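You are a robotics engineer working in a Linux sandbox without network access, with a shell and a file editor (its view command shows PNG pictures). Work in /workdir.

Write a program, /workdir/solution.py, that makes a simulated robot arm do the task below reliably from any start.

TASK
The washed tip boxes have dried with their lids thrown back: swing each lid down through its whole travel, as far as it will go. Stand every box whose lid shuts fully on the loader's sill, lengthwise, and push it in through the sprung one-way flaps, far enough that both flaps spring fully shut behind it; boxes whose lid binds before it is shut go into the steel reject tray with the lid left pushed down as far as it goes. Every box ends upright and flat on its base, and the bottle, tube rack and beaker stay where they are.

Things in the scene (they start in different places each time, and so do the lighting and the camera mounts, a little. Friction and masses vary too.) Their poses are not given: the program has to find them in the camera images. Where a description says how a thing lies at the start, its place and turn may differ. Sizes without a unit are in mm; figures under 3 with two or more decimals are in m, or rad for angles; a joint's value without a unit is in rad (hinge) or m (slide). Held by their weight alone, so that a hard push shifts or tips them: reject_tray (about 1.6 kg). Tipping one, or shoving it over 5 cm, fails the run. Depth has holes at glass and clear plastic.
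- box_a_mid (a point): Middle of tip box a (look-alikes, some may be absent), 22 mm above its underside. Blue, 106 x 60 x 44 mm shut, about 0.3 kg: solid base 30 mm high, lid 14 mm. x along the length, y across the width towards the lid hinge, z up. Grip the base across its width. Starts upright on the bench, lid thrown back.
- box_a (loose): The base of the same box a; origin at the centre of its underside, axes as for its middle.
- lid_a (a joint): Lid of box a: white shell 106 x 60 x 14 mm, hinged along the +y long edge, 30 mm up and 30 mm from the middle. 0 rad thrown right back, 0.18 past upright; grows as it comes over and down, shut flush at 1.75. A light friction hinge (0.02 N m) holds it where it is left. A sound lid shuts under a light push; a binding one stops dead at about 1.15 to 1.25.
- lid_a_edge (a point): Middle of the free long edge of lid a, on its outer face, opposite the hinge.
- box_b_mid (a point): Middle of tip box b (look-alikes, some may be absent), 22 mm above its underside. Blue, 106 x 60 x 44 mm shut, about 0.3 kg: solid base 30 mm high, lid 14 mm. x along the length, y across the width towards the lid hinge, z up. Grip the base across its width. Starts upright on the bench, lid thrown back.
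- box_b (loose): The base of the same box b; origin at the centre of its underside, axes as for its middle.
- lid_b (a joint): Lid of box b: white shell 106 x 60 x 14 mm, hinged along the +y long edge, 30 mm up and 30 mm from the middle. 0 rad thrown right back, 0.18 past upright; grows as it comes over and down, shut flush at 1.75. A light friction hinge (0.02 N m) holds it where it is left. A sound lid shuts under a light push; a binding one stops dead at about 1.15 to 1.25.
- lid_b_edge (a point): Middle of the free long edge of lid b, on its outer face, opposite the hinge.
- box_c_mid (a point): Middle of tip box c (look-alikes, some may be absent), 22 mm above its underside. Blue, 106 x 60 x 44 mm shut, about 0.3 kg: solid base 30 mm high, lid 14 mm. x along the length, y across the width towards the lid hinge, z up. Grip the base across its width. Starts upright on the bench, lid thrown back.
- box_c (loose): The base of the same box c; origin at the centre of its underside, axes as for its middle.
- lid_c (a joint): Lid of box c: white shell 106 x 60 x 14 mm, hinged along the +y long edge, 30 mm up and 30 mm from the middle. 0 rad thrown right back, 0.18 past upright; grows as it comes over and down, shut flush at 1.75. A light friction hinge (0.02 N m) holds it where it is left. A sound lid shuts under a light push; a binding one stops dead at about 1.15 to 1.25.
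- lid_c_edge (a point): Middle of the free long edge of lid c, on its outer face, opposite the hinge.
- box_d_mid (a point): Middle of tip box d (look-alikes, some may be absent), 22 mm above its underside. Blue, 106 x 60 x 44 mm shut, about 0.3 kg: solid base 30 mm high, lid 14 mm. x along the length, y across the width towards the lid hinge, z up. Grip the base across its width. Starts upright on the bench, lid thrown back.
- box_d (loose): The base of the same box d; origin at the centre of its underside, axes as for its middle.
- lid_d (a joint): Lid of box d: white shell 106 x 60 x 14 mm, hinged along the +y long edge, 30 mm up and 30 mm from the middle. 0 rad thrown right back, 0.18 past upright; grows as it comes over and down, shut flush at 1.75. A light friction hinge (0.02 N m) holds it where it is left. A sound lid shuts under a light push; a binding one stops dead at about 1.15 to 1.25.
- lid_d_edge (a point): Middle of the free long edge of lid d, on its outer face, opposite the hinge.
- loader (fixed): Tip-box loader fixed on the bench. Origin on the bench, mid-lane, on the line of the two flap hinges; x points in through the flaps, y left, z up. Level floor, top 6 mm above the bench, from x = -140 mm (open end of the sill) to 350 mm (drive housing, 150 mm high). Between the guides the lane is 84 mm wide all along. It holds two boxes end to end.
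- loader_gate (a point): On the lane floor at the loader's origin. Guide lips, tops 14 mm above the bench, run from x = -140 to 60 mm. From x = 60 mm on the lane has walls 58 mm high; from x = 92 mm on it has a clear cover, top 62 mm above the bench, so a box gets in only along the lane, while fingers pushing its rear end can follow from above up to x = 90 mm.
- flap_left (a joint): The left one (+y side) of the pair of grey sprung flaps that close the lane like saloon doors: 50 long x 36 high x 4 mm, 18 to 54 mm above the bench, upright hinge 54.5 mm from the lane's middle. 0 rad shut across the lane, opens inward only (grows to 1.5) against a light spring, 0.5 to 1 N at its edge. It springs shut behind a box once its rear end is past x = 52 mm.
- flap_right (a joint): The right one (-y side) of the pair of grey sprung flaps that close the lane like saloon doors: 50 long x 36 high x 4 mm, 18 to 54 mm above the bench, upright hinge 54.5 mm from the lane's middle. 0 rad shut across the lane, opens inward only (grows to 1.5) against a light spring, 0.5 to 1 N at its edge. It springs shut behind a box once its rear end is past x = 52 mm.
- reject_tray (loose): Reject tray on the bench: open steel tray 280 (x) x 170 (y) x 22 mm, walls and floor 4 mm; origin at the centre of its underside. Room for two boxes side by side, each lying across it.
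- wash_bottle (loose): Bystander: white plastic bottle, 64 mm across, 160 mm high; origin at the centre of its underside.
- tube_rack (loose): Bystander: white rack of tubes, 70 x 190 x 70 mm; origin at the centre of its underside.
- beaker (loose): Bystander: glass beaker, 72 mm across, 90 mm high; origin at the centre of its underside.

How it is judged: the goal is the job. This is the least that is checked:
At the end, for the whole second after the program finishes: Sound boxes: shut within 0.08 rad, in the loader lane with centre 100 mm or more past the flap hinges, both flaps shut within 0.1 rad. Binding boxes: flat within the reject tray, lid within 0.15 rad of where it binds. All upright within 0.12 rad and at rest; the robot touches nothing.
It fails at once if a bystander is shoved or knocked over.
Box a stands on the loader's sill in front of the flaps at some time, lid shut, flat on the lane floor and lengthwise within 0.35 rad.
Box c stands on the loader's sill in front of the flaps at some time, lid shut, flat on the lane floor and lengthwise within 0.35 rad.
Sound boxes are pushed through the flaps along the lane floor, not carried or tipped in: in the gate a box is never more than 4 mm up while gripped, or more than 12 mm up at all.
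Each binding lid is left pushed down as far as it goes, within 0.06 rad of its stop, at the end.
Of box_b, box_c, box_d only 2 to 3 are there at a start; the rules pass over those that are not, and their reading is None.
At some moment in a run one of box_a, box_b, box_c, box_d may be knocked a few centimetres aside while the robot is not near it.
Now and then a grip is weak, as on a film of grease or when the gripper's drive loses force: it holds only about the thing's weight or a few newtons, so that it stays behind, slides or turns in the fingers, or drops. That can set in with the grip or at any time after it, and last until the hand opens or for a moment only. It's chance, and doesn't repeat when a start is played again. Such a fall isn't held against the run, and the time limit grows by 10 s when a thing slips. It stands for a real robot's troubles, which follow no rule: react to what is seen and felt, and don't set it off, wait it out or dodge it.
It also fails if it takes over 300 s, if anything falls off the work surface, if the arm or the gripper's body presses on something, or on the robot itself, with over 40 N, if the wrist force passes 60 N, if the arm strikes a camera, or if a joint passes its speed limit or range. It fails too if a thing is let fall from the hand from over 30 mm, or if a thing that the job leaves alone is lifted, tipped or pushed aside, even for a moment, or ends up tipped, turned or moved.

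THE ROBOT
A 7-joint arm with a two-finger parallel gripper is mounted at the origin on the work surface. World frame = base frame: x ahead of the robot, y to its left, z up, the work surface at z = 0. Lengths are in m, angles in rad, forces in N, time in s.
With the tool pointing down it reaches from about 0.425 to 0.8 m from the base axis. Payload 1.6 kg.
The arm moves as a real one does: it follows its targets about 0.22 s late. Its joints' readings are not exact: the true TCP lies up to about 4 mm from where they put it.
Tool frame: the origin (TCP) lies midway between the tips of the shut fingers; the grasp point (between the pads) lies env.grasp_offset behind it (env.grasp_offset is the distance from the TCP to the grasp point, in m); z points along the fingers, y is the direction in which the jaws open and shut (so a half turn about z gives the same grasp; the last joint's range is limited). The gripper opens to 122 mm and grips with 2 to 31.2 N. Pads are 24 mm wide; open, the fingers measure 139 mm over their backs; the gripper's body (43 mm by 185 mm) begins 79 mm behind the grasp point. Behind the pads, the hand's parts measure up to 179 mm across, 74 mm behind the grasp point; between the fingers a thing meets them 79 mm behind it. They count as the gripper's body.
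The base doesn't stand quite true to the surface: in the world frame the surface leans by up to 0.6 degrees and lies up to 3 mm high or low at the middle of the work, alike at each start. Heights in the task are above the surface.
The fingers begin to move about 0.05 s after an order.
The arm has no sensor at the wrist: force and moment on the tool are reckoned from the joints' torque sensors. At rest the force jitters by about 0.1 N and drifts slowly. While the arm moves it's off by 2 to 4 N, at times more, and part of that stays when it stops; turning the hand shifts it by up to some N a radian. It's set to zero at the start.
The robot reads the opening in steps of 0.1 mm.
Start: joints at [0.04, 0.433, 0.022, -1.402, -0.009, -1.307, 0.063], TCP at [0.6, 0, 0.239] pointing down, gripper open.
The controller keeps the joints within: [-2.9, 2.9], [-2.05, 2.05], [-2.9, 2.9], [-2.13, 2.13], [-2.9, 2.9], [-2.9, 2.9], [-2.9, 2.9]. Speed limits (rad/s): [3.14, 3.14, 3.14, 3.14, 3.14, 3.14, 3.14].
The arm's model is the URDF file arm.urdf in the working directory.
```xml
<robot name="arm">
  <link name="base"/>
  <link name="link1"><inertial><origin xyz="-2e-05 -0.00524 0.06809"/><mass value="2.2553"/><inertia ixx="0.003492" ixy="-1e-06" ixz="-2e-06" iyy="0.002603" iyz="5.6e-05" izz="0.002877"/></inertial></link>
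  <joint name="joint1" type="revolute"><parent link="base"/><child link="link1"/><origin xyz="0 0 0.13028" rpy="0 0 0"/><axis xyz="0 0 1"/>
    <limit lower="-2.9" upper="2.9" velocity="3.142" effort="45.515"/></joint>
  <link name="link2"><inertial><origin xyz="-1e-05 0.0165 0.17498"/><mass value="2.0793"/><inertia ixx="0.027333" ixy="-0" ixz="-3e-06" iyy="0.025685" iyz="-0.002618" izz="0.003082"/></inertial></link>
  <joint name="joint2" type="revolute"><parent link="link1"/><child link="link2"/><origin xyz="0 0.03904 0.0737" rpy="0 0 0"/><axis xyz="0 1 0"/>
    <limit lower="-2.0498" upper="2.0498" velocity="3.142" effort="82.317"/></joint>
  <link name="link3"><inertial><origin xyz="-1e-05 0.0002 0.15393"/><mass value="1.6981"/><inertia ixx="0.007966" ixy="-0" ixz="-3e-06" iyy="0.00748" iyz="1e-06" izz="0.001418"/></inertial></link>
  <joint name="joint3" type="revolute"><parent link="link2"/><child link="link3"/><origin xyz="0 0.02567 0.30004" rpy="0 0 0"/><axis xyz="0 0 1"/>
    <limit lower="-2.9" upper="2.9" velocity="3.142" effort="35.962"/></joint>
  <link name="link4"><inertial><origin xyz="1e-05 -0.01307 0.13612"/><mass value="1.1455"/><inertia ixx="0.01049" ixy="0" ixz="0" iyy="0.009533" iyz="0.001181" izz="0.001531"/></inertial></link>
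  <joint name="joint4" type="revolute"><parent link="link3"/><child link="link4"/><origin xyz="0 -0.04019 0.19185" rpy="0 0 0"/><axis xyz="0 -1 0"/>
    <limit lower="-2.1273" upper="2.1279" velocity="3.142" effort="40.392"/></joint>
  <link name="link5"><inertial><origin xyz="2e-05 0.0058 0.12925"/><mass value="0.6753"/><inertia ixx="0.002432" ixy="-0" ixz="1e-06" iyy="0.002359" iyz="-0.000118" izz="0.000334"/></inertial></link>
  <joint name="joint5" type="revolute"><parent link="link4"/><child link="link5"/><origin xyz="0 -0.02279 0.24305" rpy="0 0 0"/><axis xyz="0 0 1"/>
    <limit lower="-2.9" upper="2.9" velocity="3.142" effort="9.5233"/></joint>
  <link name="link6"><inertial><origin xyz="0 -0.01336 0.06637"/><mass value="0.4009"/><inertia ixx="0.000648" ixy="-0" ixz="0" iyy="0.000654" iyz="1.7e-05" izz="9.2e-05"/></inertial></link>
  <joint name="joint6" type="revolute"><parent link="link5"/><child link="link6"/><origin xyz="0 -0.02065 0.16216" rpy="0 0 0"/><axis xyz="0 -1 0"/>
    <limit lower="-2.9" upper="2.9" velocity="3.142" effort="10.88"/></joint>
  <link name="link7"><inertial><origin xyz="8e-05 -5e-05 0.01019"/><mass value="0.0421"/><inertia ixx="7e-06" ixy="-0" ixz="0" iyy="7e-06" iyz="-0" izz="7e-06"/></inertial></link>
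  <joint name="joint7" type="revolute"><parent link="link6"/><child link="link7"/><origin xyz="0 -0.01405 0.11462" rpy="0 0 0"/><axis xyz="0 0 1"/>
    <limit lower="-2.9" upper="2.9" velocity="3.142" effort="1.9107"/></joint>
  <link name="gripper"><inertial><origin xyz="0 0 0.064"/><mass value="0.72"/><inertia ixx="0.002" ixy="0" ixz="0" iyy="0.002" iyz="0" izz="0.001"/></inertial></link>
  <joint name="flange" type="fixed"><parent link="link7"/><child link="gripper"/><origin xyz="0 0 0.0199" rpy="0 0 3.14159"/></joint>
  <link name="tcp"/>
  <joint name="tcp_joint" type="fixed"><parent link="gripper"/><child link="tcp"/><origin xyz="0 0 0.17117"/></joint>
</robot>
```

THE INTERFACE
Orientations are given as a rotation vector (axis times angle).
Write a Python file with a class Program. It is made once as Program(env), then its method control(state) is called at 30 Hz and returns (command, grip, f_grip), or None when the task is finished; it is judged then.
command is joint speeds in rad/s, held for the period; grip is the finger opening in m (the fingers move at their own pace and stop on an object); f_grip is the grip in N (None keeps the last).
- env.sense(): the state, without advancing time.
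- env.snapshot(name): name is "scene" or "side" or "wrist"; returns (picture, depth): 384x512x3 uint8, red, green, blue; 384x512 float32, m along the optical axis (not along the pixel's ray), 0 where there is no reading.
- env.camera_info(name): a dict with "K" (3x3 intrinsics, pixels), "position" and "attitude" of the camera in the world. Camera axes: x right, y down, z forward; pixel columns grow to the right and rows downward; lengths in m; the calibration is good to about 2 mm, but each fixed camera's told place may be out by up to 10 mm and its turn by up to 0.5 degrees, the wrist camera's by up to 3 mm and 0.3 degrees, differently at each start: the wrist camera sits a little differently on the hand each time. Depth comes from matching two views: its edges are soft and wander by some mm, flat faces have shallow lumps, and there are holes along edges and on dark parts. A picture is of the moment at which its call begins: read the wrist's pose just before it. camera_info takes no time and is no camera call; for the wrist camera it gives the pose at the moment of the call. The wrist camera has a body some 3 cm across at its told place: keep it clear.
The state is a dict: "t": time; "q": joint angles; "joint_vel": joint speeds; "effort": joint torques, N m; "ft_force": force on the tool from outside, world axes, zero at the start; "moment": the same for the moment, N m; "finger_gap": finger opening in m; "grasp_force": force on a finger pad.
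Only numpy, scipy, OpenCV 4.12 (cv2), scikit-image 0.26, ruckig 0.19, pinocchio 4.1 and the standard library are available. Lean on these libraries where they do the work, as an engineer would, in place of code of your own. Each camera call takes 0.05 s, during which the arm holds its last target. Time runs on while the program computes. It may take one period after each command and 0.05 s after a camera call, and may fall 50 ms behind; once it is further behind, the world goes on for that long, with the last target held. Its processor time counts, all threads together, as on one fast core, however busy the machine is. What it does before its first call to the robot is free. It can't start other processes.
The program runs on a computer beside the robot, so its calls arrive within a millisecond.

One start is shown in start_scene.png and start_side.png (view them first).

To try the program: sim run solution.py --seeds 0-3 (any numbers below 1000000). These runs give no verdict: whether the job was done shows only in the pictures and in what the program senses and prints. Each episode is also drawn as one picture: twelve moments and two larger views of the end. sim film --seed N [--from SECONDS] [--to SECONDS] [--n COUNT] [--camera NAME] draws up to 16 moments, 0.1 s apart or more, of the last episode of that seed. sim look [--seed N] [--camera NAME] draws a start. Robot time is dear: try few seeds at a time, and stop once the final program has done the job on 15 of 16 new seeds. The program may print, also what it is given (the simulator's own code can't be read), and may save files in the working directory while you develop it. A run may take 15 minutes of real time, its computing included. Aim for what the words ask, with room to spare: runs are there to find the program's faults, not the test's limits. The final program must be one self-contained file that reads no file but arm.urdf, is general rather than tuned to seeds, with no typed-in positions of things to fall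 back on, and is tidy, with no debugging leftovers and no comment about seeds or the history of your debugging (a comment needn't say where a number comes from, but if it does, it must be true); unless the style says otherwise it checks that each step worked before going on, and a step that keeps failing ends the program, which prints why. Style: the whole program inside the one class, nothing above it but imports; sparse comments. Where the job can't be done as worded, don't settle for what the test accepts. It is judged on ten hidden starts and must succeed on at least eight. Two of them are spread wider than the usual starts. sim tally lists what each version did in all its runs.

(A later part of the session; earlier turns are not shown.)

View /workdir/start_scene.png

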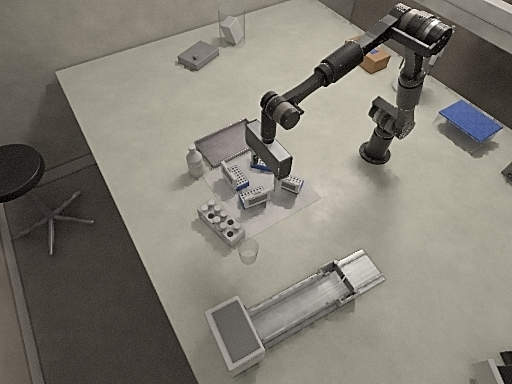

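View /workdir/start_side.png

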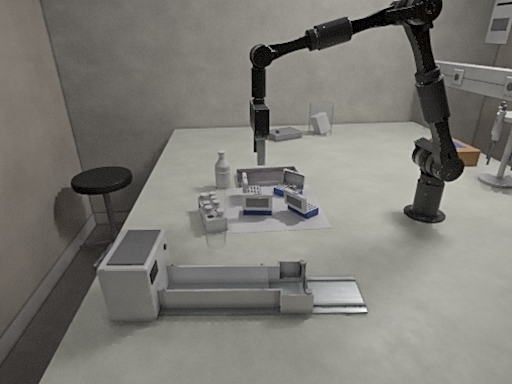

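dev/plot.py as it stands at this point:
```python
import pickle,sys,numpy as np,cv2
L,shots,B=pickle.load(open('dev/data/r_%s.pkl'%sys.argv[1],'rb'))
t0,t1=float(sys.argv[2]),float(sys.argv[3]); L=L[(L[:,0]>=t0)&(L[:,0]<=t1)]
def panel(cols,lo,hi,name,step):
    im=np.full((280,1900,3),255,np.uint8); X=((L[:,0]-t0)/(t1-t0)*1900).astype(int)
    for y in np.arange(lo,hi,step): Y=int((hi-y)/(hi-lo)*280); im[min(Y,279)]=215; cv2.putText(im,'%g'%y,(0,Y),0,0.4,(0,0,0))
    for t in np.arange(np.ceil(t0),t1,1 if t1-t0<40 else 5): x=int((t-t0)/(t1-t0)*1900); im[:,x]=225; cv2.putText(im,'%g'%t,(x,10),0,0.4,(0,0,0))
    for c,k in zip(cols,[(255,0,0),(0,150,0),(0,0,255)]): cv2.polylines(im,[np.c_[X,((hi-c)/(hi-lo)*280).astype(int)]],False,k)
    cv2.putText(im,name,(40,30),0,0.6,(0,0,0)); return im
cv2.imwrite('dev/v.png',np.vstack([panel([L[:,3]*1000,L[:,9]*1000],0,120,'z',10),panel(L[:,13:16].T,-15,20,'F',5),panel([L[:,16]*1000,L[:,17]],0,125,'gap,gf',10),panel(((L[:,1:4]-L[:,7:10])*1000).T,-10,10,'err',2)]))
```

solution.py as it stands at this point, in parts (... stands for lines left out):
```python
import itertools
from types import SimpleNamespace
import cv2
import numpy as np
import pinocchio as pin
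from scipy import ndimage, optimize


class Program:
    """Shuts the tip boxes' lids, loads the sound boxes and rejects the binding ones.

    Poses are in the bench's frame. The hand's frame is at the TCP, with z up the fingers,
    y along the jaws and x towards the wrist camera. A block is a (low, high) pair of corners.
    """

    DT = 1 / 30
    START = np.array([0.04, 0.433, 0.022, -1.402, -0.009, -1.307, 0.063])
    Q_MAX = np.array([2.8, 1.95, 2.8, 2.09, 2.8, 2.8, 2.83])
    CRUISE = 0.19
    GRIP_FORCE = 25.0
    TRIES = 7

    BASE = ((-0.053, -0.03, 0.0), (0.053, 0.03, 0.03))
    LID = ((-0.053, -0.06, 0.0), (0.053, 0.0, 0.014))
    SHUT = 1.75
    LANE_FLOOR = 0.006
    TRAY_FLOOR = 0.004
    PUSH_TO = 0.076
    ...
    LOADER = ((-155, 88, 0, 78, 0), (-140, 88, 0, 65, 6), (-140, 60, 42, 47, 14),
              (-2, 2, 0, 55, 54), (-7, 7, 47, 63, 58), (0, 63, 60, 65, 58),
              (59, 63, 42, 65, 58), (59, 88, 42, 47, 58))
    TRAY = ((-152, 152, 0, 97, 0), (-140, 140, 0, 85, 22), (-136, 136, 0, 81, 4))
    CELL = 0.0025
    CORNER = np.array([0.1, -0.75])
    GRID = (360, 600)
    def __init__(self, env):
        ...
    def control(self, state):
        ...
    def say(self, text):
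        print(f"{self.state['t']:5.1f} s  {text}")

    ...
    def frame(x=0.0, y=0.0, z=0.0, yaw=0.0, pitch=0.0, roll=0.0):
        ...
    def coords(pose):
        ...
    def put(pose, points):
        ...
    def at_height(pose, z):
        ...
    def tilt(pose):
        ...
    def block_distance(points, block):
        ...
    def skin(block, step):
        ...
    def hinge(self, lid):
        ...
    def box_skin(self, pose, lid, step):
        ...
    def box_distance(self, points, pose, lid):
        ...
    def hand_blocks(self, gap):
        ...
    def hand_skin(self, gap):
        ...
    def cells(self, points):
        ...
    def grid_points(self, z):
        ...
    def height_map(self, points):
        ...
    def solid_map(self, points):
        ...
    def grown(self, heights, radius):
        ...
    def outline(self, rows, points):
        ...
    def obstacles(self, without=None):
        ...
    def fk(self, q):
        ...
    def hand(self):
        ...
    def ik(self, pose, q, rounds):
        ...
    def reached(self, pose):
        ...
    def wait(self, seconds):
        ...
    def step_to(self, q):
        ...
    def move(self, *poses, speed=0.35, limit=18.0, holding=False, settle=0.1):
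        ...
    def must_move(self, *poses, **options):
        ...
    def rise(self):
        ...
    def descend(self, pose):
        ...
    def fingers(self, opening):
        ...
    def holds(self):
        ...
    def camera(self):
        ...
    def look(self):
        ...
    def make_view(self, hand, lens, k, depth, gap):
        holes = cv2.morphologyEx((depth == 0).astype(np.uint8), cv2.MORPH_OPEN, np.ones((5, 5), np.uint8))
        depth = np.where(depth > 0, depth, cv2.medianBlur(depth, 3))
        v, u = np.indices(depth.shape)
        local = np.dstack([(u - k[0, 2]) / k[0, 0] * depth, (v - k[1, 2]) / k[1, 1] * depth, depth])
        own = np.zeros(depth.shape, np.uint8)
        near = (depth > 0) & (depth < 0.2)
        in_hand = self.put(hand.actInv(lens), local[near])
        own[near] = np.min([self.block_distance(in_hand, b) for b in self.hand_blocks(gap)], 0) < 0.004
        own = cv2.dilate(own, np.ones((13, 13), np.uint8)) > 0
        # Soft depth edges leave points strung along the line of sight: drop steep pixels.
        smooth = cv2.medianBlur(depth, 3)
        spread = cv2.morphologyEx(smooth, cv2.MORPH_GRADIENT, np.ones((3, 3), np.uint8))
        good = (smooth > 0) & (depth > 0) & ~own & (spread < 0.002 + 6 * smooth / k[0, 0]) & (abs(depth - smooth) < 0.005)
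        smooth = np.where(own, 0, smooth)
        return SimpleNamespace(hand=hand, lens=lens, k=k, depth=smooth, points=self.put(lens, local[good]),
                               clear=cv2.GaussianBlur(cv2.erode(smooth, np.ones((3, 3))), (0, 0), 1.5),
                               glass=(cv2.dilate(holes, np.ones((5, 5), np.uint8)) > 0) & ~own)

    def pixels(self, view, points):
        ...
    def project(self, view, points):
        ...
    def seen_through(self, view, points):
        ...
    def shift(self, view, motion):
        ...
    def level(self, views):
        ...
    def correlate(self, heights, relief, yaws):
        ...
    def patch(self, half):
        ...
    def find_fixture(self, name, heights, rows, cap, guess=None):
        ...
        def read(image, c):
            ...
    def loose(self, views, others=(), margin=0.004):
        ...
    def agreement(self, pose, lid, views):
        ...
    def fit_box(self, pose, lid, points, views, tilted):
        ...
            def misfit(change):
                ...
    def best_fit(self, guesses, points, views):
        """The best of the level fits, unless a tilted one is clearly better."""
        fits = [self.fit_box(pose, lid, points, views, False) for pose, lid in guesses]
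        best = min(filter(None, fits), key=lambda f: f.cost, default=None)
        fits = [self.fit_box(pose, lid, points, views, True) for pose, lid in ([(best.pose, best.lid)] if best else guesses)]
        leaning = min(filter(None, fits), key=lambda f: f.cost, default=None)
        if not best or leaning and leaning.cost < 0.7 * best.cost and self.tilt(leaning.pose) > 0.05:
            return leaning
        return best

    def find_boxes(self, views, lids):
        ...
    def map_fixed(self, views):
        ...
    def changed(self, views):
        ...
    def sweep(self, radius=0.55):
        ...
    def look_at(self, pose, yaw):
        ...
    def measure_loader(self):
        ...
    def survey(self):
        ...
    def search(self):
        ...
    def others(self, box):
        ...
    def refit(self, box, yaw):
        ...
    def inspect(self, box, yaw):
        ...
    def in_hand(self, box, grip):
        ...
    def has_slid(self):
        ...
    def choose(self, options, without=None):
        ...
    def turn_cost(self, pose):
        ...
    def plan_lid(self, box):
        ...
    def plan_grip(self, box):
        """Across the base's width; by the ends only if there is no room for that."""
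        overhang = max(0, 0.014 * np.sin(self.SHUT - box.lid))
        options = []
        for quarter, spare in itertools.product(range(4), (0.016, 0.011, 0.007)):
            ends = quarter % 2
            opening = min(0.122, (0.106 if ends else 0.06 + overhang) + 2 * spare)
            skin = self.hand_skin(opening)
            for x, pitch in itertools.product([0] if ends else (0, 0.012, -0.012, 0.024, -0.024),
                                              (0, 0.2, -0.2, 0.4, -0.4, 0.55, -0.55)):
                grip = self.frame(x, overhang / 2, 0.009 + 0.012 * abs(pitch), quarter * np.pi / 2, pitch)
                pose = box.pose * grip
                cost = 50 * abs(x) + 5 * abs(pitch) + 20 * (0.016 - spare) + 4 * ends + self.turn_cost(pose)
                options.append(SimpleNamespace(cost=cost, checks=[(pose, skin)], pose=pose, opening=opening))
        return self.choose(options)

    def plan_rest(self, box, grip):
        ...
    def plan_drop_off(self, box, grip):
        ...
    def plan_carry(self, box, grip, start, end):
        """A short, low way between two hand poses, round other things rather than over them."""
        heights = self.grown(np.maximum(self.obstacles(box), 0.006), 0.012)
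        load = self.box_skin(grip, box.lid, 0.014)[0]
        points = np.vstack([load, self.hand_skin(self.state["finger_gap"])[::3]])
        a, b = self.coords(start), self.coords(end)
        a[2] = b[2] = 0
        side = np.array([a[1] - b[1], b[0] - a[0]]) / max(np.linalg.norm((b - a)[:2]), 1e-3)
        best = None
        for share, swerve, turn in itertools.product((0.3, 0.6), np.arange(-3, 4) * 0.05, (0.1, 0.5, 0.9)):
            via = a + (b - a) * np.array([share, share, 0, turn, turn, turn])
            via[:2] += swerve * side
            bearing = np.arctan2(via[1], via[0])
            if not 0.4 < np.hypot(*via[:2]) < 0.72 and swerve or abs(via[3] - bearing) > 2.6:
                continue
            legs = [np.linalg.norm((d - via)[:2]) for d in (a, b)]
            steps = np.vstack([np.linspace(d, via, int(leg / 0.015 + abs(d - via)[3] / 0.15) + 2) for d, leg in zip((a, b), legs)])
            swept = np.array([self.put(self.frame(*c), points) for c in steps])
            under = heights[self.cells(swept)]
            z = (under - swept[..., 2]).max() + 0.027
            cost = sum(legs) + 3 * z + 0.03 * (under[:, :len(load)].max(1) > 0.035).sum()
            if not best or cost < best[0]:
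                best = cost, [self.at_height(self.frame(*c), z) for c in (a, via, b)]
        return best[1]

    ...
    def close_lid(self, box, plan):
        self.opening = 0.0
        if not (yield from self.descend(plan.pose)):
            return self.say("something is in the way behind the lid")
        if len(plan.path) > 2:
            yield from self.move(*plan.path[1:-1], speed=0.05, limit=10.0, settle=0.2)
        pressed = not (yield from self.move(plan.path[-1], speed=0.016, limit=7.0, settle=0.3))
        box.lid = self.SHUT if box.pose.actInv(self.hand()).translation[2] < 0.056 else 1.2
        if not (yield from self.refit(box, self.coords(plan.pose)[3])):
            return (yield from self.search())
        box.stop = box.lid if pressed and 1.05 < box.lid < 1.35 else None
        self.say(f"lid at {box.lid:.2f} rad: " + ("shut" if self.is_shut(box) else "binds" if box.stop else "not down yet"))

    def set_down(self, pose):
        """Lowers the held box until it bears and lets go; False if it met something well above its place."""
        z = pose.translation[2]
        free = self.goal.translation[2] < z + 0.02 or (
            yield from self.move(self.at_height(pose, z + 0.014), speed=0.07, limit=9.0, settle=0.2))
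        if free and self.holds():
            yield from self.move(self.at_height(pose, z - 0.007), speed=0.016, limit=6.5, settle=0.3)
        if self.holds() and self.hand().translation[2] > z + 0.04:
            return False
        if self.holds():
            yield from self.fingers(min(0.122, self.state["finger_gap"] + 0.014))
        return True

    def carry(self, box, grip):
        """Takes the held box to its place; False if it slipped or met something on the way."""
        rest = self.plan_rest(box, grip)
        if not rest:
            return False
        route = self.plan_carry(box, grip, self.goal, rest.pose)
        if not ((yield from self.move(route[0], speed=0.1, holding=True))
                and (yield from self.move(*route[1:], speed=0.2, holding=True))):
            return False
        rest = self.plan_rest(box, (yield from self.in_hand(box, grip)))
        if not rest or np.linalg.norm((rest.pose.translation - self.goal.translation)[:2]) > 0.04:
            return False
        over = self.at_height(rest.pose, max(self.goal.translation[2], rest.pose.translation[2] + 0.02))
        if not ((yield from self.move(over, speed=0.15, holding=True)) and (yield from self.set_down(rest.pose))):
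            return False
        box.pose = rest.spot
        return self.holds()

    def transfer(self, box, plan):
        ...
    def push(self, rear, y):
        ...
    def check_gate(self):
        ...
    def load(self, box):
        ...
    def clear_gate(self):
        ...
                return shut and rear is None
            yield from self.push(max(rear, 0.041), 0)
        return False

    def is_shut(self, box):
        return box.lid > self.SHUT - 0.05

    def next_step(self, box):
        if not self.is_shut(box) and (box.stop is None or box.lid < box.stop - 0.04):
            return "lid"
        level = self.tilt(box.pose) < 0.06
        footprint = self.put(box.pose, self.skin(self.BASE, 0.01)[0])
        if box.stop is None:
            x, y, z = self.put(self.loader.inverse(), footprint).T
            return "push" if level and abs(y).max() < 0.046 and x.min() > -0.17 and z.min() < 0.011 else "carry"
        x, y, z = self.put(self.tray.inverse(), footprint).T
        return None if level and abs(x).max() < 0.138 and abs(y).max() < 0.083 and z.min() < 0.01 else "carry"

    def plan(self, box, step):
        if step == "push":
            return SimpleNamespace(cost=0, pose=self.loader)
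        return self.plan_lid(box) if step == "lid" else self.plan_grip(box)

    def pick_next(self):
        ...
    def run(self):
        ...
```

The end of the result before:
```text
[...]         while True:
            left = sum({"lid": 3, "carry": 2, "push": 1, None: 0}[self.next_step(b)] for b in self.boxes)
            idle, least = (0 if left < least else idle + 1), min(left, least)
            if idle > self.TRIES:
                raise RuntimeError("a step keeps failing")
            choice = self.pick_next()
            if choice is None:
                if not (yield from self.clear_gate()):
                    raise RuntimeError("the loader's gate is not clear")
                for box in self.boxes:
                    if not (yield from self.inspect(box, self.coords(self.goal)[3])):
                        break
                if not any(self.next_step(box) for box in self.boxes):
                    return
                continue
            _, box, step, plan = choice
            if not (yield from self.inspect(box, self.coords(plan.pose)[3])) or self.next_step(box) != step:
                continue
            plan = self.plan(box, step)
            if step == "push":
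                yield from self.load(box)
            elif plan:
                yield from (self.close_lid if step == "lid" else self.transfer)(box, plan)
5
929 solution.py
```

```bash
cd /workdir; python - <<'E'
s=open('solution.py').read()
def rep(a,b):
    global s
    assert s.count(a)==1,a
    s=s.replace(a,b)
def between(a,b,new):
    global s
    i=s.index(a); j=s.index(b,i); s=s[:i]+new+s[j:]
between("        free = self.goal.translation[2] < z + 0.02","            yield from self.move(self.at_height(pose, z - 0.007)",'''        if self.goal.translation[2] > z + 0.02:
            if not (yield from self.move(self.at_height(pose, z + 0.014), speed=0.07, limit=9.0, settle=0.2)):
                yield from self.move(self.at_height(pose, self.goal.translation[2] + 0.008), speed=0.05,
                                     limit=35.0, settle=0.4)
        if self.holds():
''')
rep('''        if not rest or np.linalg.norm((rest.pose.translation - self.goal.translation)[:2]) > 0.04:
''','''        if not rest or (abs(self.coords(rest.pose) - self.coords(self.goal))[[0, 1, 3]] > (0.04, 0.04, 0.4)).any():
''')
between("    def next_step","    def plan(self",'''    def footprint(self, box, place):
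        return self.put(place.actInv(box.pose), self.skin(self.BASE, 0.01)[0]).T

    def in_lane(self, box):
        x, y, z = self.footprint(box, self.loader)
        return self.tilt(box.pose) < 0.06 and abs(y).max() < 0.046 and x.min() > -0.17 and z.min() < 0.011

    def in_tray(self, box):
        x, y, z = self.footprint(box, self.tray)
        return self.tilt(box.pose) < 0.06 and abs(x).max() < 0.138 and abs(y).max() < 0.083 and z.min() < 0.01

    def next_step(self, box):
        if not self.is_shut(box) and (box.stop is None or box.lid < box.stop - 0.04):
            return "lid"
        if box.stop is None:
            return "push" if self.in_lane(box) else "carry"
        x = self.footprint(box, self.tray)[0]
        blocks_tray = min(x.max(), -x.min()) > 0.015 and any(b.stop and not self.in_tray(b) for b in self.others(box))
        return None if self.in_tray(box) and not blocks_tray else "carry"

''')
rep('''            steps = np.vstack([np.linspace(d, via, int(leg / 0.015 + abs(d - via)[3] / 0.15) + 2) for d, leg in zip((a, b), legs)])
''','''            steps = np.vstack([np.linspace(d, via, int(leg / 0.015 + abs(d - via)[3] / 0.15) + 2)
                               for d, leg in zip((a, b), legs)])
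''')
rep('''        self.say(f"lid at {box.lid:.2f} rad: " + ("shut" if self.is_shut(box) else "binds" if box.stop else "not down yet"))
''','''        verdict = "shut" if self.is_shut(box) else "binds" if box.stop else "not down yet"
        self.say(f"lid at {box.lid:.2f} rad: {verdict}")
''')
rep('''        good = (smooth > 0) & (depth > 0) & ~own & (spread < 0.002 + 6 * smooth / k[0, 0]) & (abs(depth - smooth) < 0.005)
''','''        good = (depth > 0) & ~own & (spread < 0.002 + 6 * smooth / k[0, 0]) & (abs(depth - smooth) < 0.005)
''')
rep('''        fits = [self.fit_box(pose, lid, points, views, True) for pose, lid in ([(best.pose, best.lid)] if best else guesses)]
''','''        guesses = [(best.pose, best.lid)] if best else guesses
        fits = [self.fit_box(pose, lid, points, views, True) for pose, lid in guesses]
''')
rep('''        print(f"{self.state['t']:5.1f} s  {text}")''','''        print(f"{self.state['t']:5.1f} s  {text}")''')
rep('''    y along the jaws and x towards the wrist camera. A block is a (low, high) pair of corners.
''','''    y along the jaws and x towards the wrist camera. A block is a (low, high) pair of corners.
    A box has a pose, a lid angle and a stop: the angle at which its lid was felt to bind, if any.
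    A grip is a held box's pose in the hand's frame.
''')
rep('''                grip = self.frame(x, overhang / 2, 0.009 + 0.012 * abs(pitch), quarter * np.pi / 2, pitch)
                pose = box.pose * grip
''','''                pose = box.pose * self.frame(x, overhang / 2, 0.009 + 0.012 * abs(pitch), quarter * np.pi / 2, pitch)
''')
open('solution.py','w').write(s)
E
awk 'length>120' solution.py
cat solution.py dev/patch.py | sed 's/+ 4 \* ends/- 4 * ends/' > dev/de.py
cat solution.py dev/patch.py dev/inject.py > dev/di.py
(sim run dev/de.py --seeds 4 > dev/de.log 2>&1; sim run dev/di.py --seeds 5-6 > dev/di.log 2>&1); cat dev/de.log dev/di.log
```

```text
                     for x in np.arange(-0.085, 0.09, 0.01) for y in (0, 0.01, -0.01) for yaw in (np.pi / 2, -np.pi / 2)]
seed 4: ran (105.98 s, 4.97 s of it while the program computed)
  peaks (forces smoothed over 0.04 s; joint_speed as a share of its limit): {'wrist_N': 49.69, 'joint_speed': 0.55}
  printed:
    tag 971595
     12.5 s  found the loader, the tray and 3 boxes
       mount [-0.0011 -0.0003  0.    ] [ 0.52   0.258  0.    -0.071  0.     0.   ] [ 0.436 -0.499  0.    -3.246 -0.     0.   ] [([0.466, -0.062, 0.801], 0.21, 0.71), ([0.432, -0.223, 2.641], 0.31, 0.68), ([0.621, 0.057, -1.294], 0.15, 0.86)]
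       lid 0.14 [ 0.     0.065  0.077  0.    -0.     0.   ]
     26.1 s  lid at 1.75 rad: shut
       lid 0.13 [-0.     0.062  0.078  0.    -0.     0.   ]
     37.6 s  lid at 1.75 rad: shut
       lid 0.01 [ 0.     0.058  0.078  3.142 -0.     0.   ]
     46.7 s  lid at 1.16 rad: binds
       grip -1.48 0.122 [ 0.     0.     0.009  1.571 -0.     0.   ]
       inhand 129 [ 0.001 -0.    -0.009 -1.568 -0.004  0.019] 0.1058
       inhand 119 [ 0.001 -0.001 -0.009 -1.568 -0.001  0.013] 0.1058
     60.6 s  box stood on the sill
       sill [-0.08  -0.     0.007  0.005 -0.     0.   ]
     74.6 s  box loaded, flaps shut behind it
       grip -1.34 0.122 [-0.     0.004  0.009  4.712  0.     0.   ]
       inhand 142 [ 0.006 -0.    -0.008  1.574 -0.001 -0.003] 0.1058
       inhand 146 [ 0.005  0.    -0.008  1.577 -0.003  0.001] 0.1058
     88.7 s  box stood in the tray
       grip 0.1 0.092 [ 0.     0.     0.009  0.    -0.     0.   ]
       inhand 78 [ 0.001  0.    -0.008 -0.006  0.005  0.005] 0.0599
       inhand 81 [ 0.001 -0.001 -0.008  0.01   0.004  0.   ] 0.0599
    103.8 s  box stood on the sill
    104.7 s  stopped: the arm met something on a path that looked free
    left [ 0.068 -0.76   0.006 -3.109  0.     0.   ] 1.748 None
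    left [-0.065 -0.     0.004 -1.571  0.     0.   ] 1.161 1.160821273625291
seed 4 drawn, picture: /workdir/pics/film_12_4.png
1 run
seed 5: ran (74.31 s, 5.44 s of it while the program computed)
  peaks (forces smoothed over 0.04 s; joint_speed as a share of its limit): {'wrist_N': 43.95, 'joint_speed': 0.77}
  printed:
    tag 964154
     12.6 s  found the loader, the tray and 3 boxes
       mount [ 0.0009 -0.0013  0.    ] [ 0.501  0.238  0.     0.005 -0.     0.   ] [ 0.493 -0.459  0.    -0.147  0.     0.   ] [([0.573, -0.043, -0.905], 0.42, 0.79), ([0.459, 0.072, -1.517], 0.37, 0.71), ([0.44, -0.224, 2.187], -0.02, 0.92)]
       lid 0.17 [ 0.     0.054  0.079  0.    -0.     0.   ]
     25.0 s  lid at 1.25 rad: binds
       lid 0.09 [ 0.     0.054  0.079  0.    -0.     0.   ]
     35.4 s  lid at 1.75 rad: shut
       lid 0.03 [-0.     0.073  0.074  3.142 -0.     0.   ]
     46.5 s  lid at 1.75 rad: shut
       grip 0.08 0.092 [ 0.     0.     0.009  0.    -0.     0.   ]
       inhand 84 [-0.     0.    -0.009 -0.009  0.001  0.002] 0.0599
       INJECT ('lift', 1.5) 52.2583 [ 0.57  -0.042  0.01 ]
       slid at 53.0917
       inhand False [-0.     0.    -0.009 -0.009  0.001  0.002] 0.0619
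     56.0 s  the carry went wrong: box set down for a new grip
       grip 0.08 0.092 [ 0.     0.     0.009  0.    -0.     0.   ]
       inhand 85 [-0.001 -0.    -0.009  0.005  0.     0.003] 0.0599
       inhand 82 [-0.001 -0.    -0.009  0.003  0.001  0.008] 0.0599
     72.2 s  box stood on the sill
     73.0 s  stopped: the arm met something on a path that looked free
    left [-0.165  0.68   0.006  0.152 -0.     0.   ] 1.75 None
    left [-0.112  0.52   0.001  4.915  0.     0.   ] 1.254 1.2536762894530573
    left [-0.086  0.222  0.     2.334 -0.     0.   ] 1.75 None
seed 6: ran (111.08 s, 8.12 s of it while the program computed)
  peaks (forces smoothed over 0.04 s; joint_speed as a share of its limit): {'wrist_N': 11.69, 'joint_speed': 0.55}
  printed:
    tag 958466
     12.4 s  found the loader, the tray and 3 boxes
       mount [-0.0015 -0.0012  0.    ] [ 0.546  0.344  0.     0.044 -0.     0.   ] [ 0.549 -0.366  0.    -0.058  0.     0.   ] [([0.5, 0.069, -1.751], 0.36, 0.6), ([0.584, -0.051, 2.761], 0.23, 0.79), ([0.406, -0.159, -1.66], 0.04, 0.64)]
       lid 0.19 [-0.     0.054  0.079  0.    -0.     0.   ]
     27.1 s  lid at 1.75 rad: shut
       lid 0.02 [-0.     0.063  0.077  3.142 -0.     0.   ]
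     37.0 s  lid at 1.15 rad: binds
       lid 0.13 [-0.     0.071  0.075  0.    -0.     0.   ]
     46.9 s  lid at 1.25 rad: binds
       grip 0.2 0.092 [-0.     0.     0.009  0.    -0.     0.   ]
       inhand 95 [ 0.     0.    -0.009 -0.001  0.001  0.009] 0.0599
       INJECT ('lift', 1.5) 52.8 [0.51 0.11 0.01]
       slid at 53.65
       inhand 99 [-0.001 -0.003 -0.046  0.007 -0.001  0.008] 0.0619
     55.8 s  the carry went wrong: box set down for a new grip
       grip 0.2 0.092 [-0.     0.     0.009  0.    -0.     0.   ]
       inhand 96 [ 0.     0.    -0.009  0.019  0.002  0.009] 0.0599
       inhand 91 [ 0.     0.    -0.01   0.009  0.001  0.011] 0.0599
     70.2 s  box stood on the sill
       sill [-0.071 -0.     0.007 -6.279 -0.     0.   ]
     83.1 s  box loaded, flaps shut behind it
       grip 0.03 0.1 [ 0.     0.004  0.009  3.142 -0.     0.   ]
       inhand 92 [-0.     0.003 -0.008  3.138 -0.007 -0.009] 0.0663
       INJECT ('mid', 0.06) 91.3833 [ 0.57  -0.105  0.06 ]
       slid at 91.5833
     91.9 s  the box slipped from the fingers
     94.2 s  a box has moved: searching
    108.5 s  stopped: 1 boxes are in sight where there should be 2
    left [-0.006  0.196  0.     1.712 -0.     0.   ] 1.151 1.1475814105511362
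    left [-0.153  0.197  0.     4.696  0.     0.   ] 1.251 1.2510701455888817
seed 5 drawn, picture: /workdir/pics/film_14_5.png
seed 6 drawn, picture: /workdir/pics/film_14_6.png
2 run
```

```bash
cd /workdir; python dev/plot.py 964154 66 74; cp dev/v.png dev/v2.png; sim film --seed 5 --from 70 --to 74 --n 12 --camera wrist; sim film --seed 6 --from 91 --to 94.5 --n 12 --camera wrist
python - <<'E'
import pickle,numpy as np
np.set_printoptions(precision=3,suppress=True,linewidth=220)
for tag,t0 in (('964154',71.9),('971595',103.6)):
    L,_,_=pickle.load(open('dev/data/r_%s.pkl'%tag,'rb'))
    for r in L[L[:,0]>t0][:36:2]: print(r[:7],r[7:10],r[13:18])
E
```

View /workdir/dev/v2.png

```text
picture: /workdir/pics/part_2_5.png
picture: /workdir/pics/part_3_6.png
[71.908  0.431  0.239  0.015  0.001 -0.007 -0.004] [0.429 0.238 0.015] [ 0.792 -0.476 -1.65   0.064  0.   ]
[71.975  0.431  0.238  0.015  0.003 -0.007 -0.005] [0.429 0.238 0.015] [ 1.948  0.813 -3.098  0.068 24.977]
[72.042  0.431  0.238  0.015  0.003 -0.007 -0.006] [0.429 0.238 0.015] [ 2.275  0.445 -4.791  0.068 24.953]
[72.108  0.431  0.238  0.015  0.003 -0.007 -0.006] [0.429 0.238 0.015] [ 3.027  0.567 -5.526  0.068 24.945]
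[72.175  0.431  0.238  0.015  0.003 -0.007 -0.006] [0.429 0.238 0.015] [ 3.706  0.662 -6.211  0.068 24.939]
[72.242  0.431  0.238  0.015  0.003 -0.007 -0.006] [0.429 0.238 0.015] [ 4.147  1.129 -6.546  0.068 24.933]
[72.308  0.431  0.238  0.015  0.003 -0.006 -0.006] [0.429 0.238 0.018] [ 4.725  1.225 -7.173  0.068 24.926]
[72.375  0.431  0.238  0.015  0.003 -0.006 -0.007] [0.43  0.238 0.023] [ 5.409  1.577 -7.985  0.068 24.916]
[72.442  0.431  0.238  0.015  0.003 -0.006 -0.007] [0.43  0.238 0.031] [ 6.8    2.105 -9.526  0.068 24.897]
[72.508  0.431  0.238  0.015  0.003 -0.005 -0.007] [0.43  0.238 0.042] [  9.033   2.764 -13.798   0.068  24.847]
[72.575  0.431  0.238  0.015  0.002 -0.004 -0.008] [0.43  0.238 0.052] [ 13.902   4.166 -31.652   0.068  24.639]
[72.642  0.431  0.238  0.016  0.006 -0.001 -0.008] [0.43  0.238 0.031] [ 18.139   5.797 -44.883   0.068  24.482]
[72.708  0.419  0.231  0.026 -0.009  0.031 -0.027] [0.43  0.238 0.023] [-3.127 -2.832 -1.105  0.072  0.   ]
[72.775  0.429  0.235  0.031  0.003  0.002 -0.019] [0.43  0.238 0.023] [ 5.919 -3.809  1.266  0.074  0.   ]
[72.842  0.425  0.236  0.029 -0.007  0.012 -0.013] [0.43  0.238 0.023] [-0.214  0.184 -1.738  0.074  0.   ]
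[72.908  0.429  0.238  0.03  -0.     0.002 -0.008] [0.43  0.238 0.023] [ 0.76  -2.224  0.547  0.074  0.   ]
[72.975  0.431  0.239  0.029  0.004 -0.006 -0.002] [0.43  0.238 0.023] [-0.26  -0.918 -0.247  0.074  0.   ]
[103.617   0.45    0.264   0.015  -0.076  -0.009   0.   ] [0.447 0.265 0.014] [ 3.65   2.306 -4.954  0.068 24.909]
[103.683   0.45    0.264   0.014  -0.076  -0.01   -0.   ] [0.447 0.265 0.014] [ 2.928  1.709 -0.76   0.068 24.98 ]
[103.75    0.45    0.264   0.014  -0.076  -0.01   -0.   ] [0.447 0.265 0.014] [ 3.141  1.927 -0.393  0.068 24.985]
[103.817   0.45    0.264   0.014  -0.076  -0.01   -0.   ] [0.447 0.265 0.014] [ 3.039  2.39  -0.287  0.068 24.984]
[103.883   0.45    0.264   0.014  -0.076  -0.01   -0.   ] [0.447 0.265 0.014] [ 3.157  2.507 -0.885  0.068 24.978]
[103.95    0.45    0.264   0.014  -0.076  -0.01   -0.   ] [0.447 0.265 0.015] [ 3.692  2.496 -1.527  0.068 24.969]
[104.017   0.449   0.264   0.014  -0.076  -0.009  -0.   ] [0.447 0.265 0.019] [ 4.4    2.736 -2.183  0.068 24.962]
[104.083   0.449   0.264   0.014  -0.076  -0.009  -0.   ] [0.447 0.265 0.026] [ 5.423  3.194 -3.203  0.068 24.95 ]
[104.15    0.449   0.264   0.015  -0.076  -0.008  -0.   ] [0.447 0.265 0.036] [ 7.6    4.066 -5.505  0.068 24.923]
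[104.217   0.449   0.264   0.015  -0.076  -0.007  -0.001] [0.447 0.265 0.046] [ 10.968   5.211 -14.105   0.068  24.82 ]
[104.283   0.449   0.264   0.015  -0.076  -0.007  -0.001] [0.447 0.265 0.041] [ 17.19    6.953 -34.191   0.068  24.583]
[104.35    0.449   0.264   0.015  -0.075  -0.003  -0.002] [0.447 0.265 0.022] [ 21.148   8.779 -47.429   0.068  24.442]
[104.417   0.448   0.264   0.017  -0.074  -0.     -0.004] [0.447 0.265 0.022] [ 20.061   7.414 -42.387   0.068  24.499]
[104.483   0.448   0.264   0.017  -0.074  -0.     -0.004] [0.447 0.265 0.022] [ 19.154   6.648 -41.83    0.068  24.497]
[104.55    0.448   0.264   0.017  -0.074  -0.001  -0.003] [0.447 0.265 0.022] [ 16.157   5.968 -37.71    0.068  24.547]
[104.617   0.448   0.264   0.017  -0.074  -0.002  -0.002] [0.447 0.265 0.022] [ 14.026   5.883 -32.52    0.068  24.609]
[104.683   0.448   0.264   0.017  -0.074  -0.002  -0.002] [0.447 0.265 0.022] [ 12.761   5.95  -29.034   0.068  24.65 ]
```

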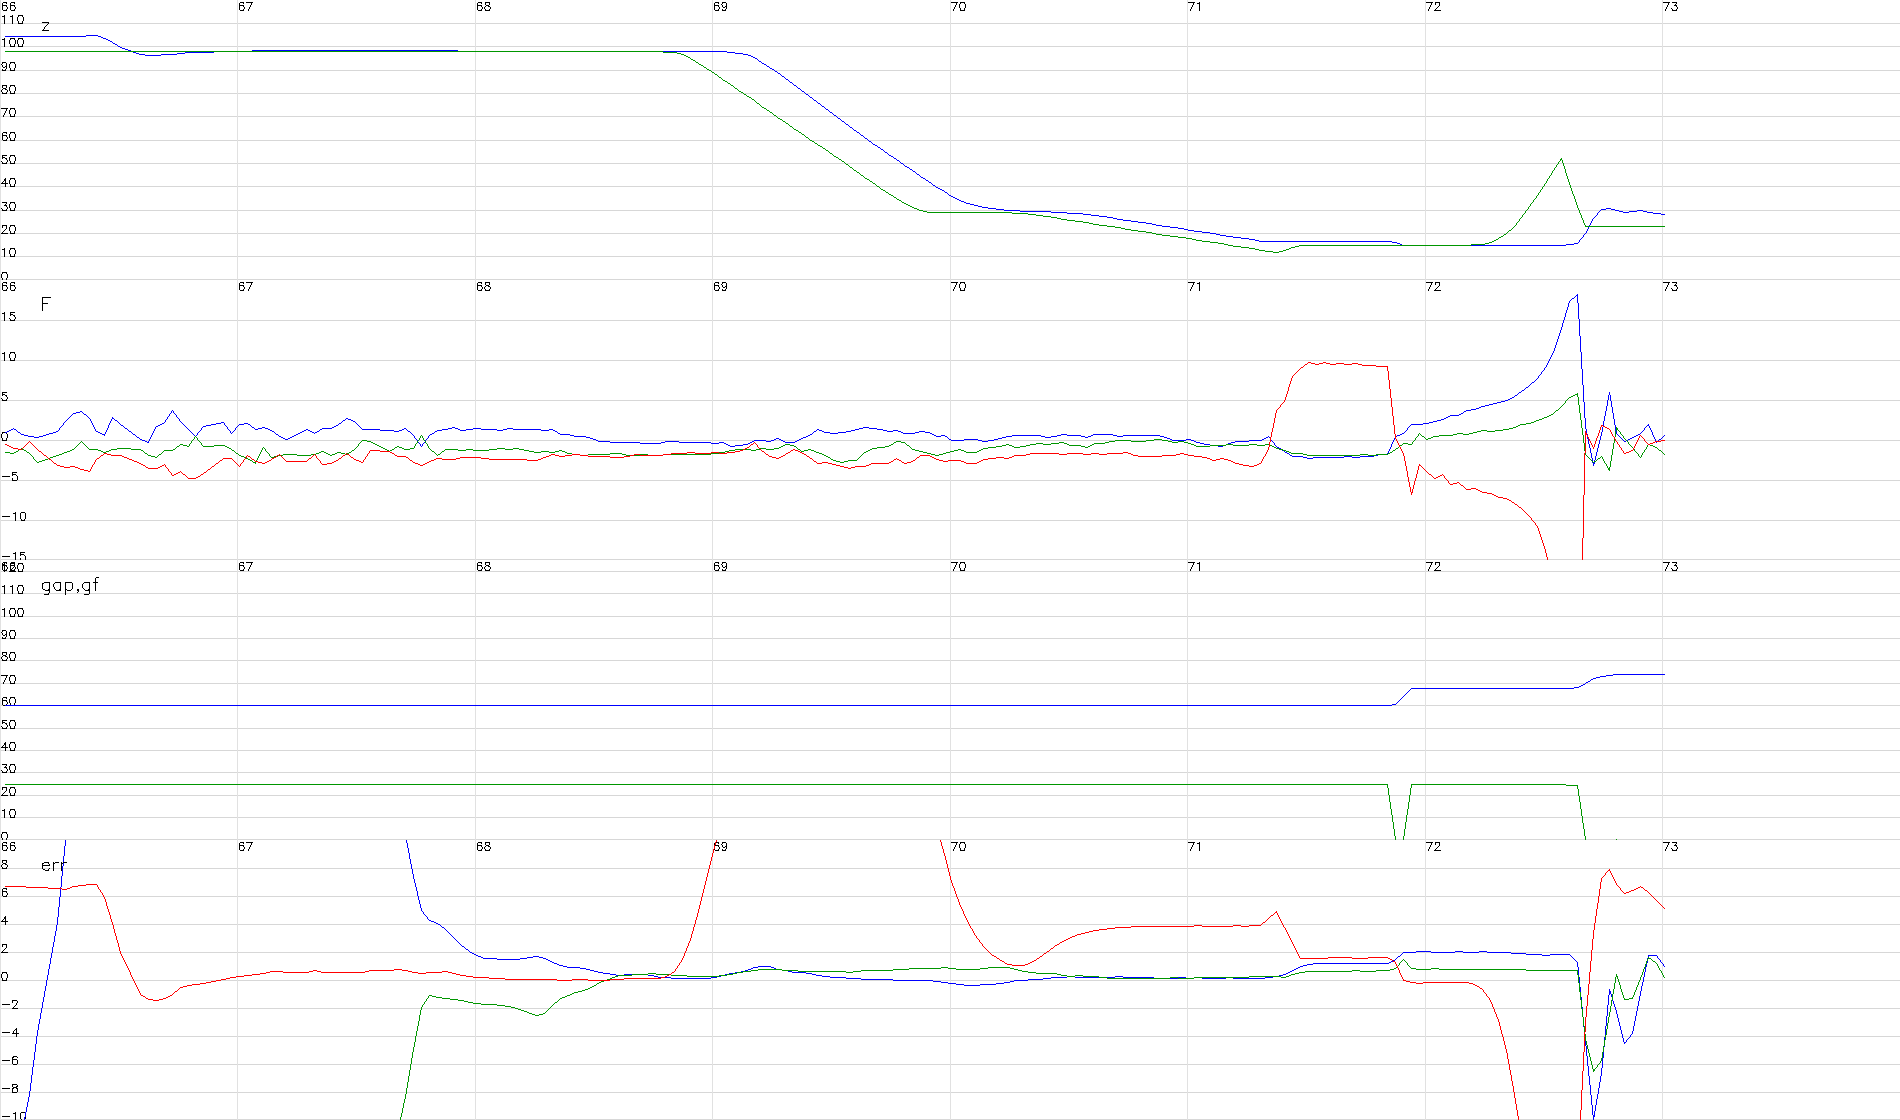

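View /workdir/pics/part_3_6.png

View /workdir/pics/film_14_6.png

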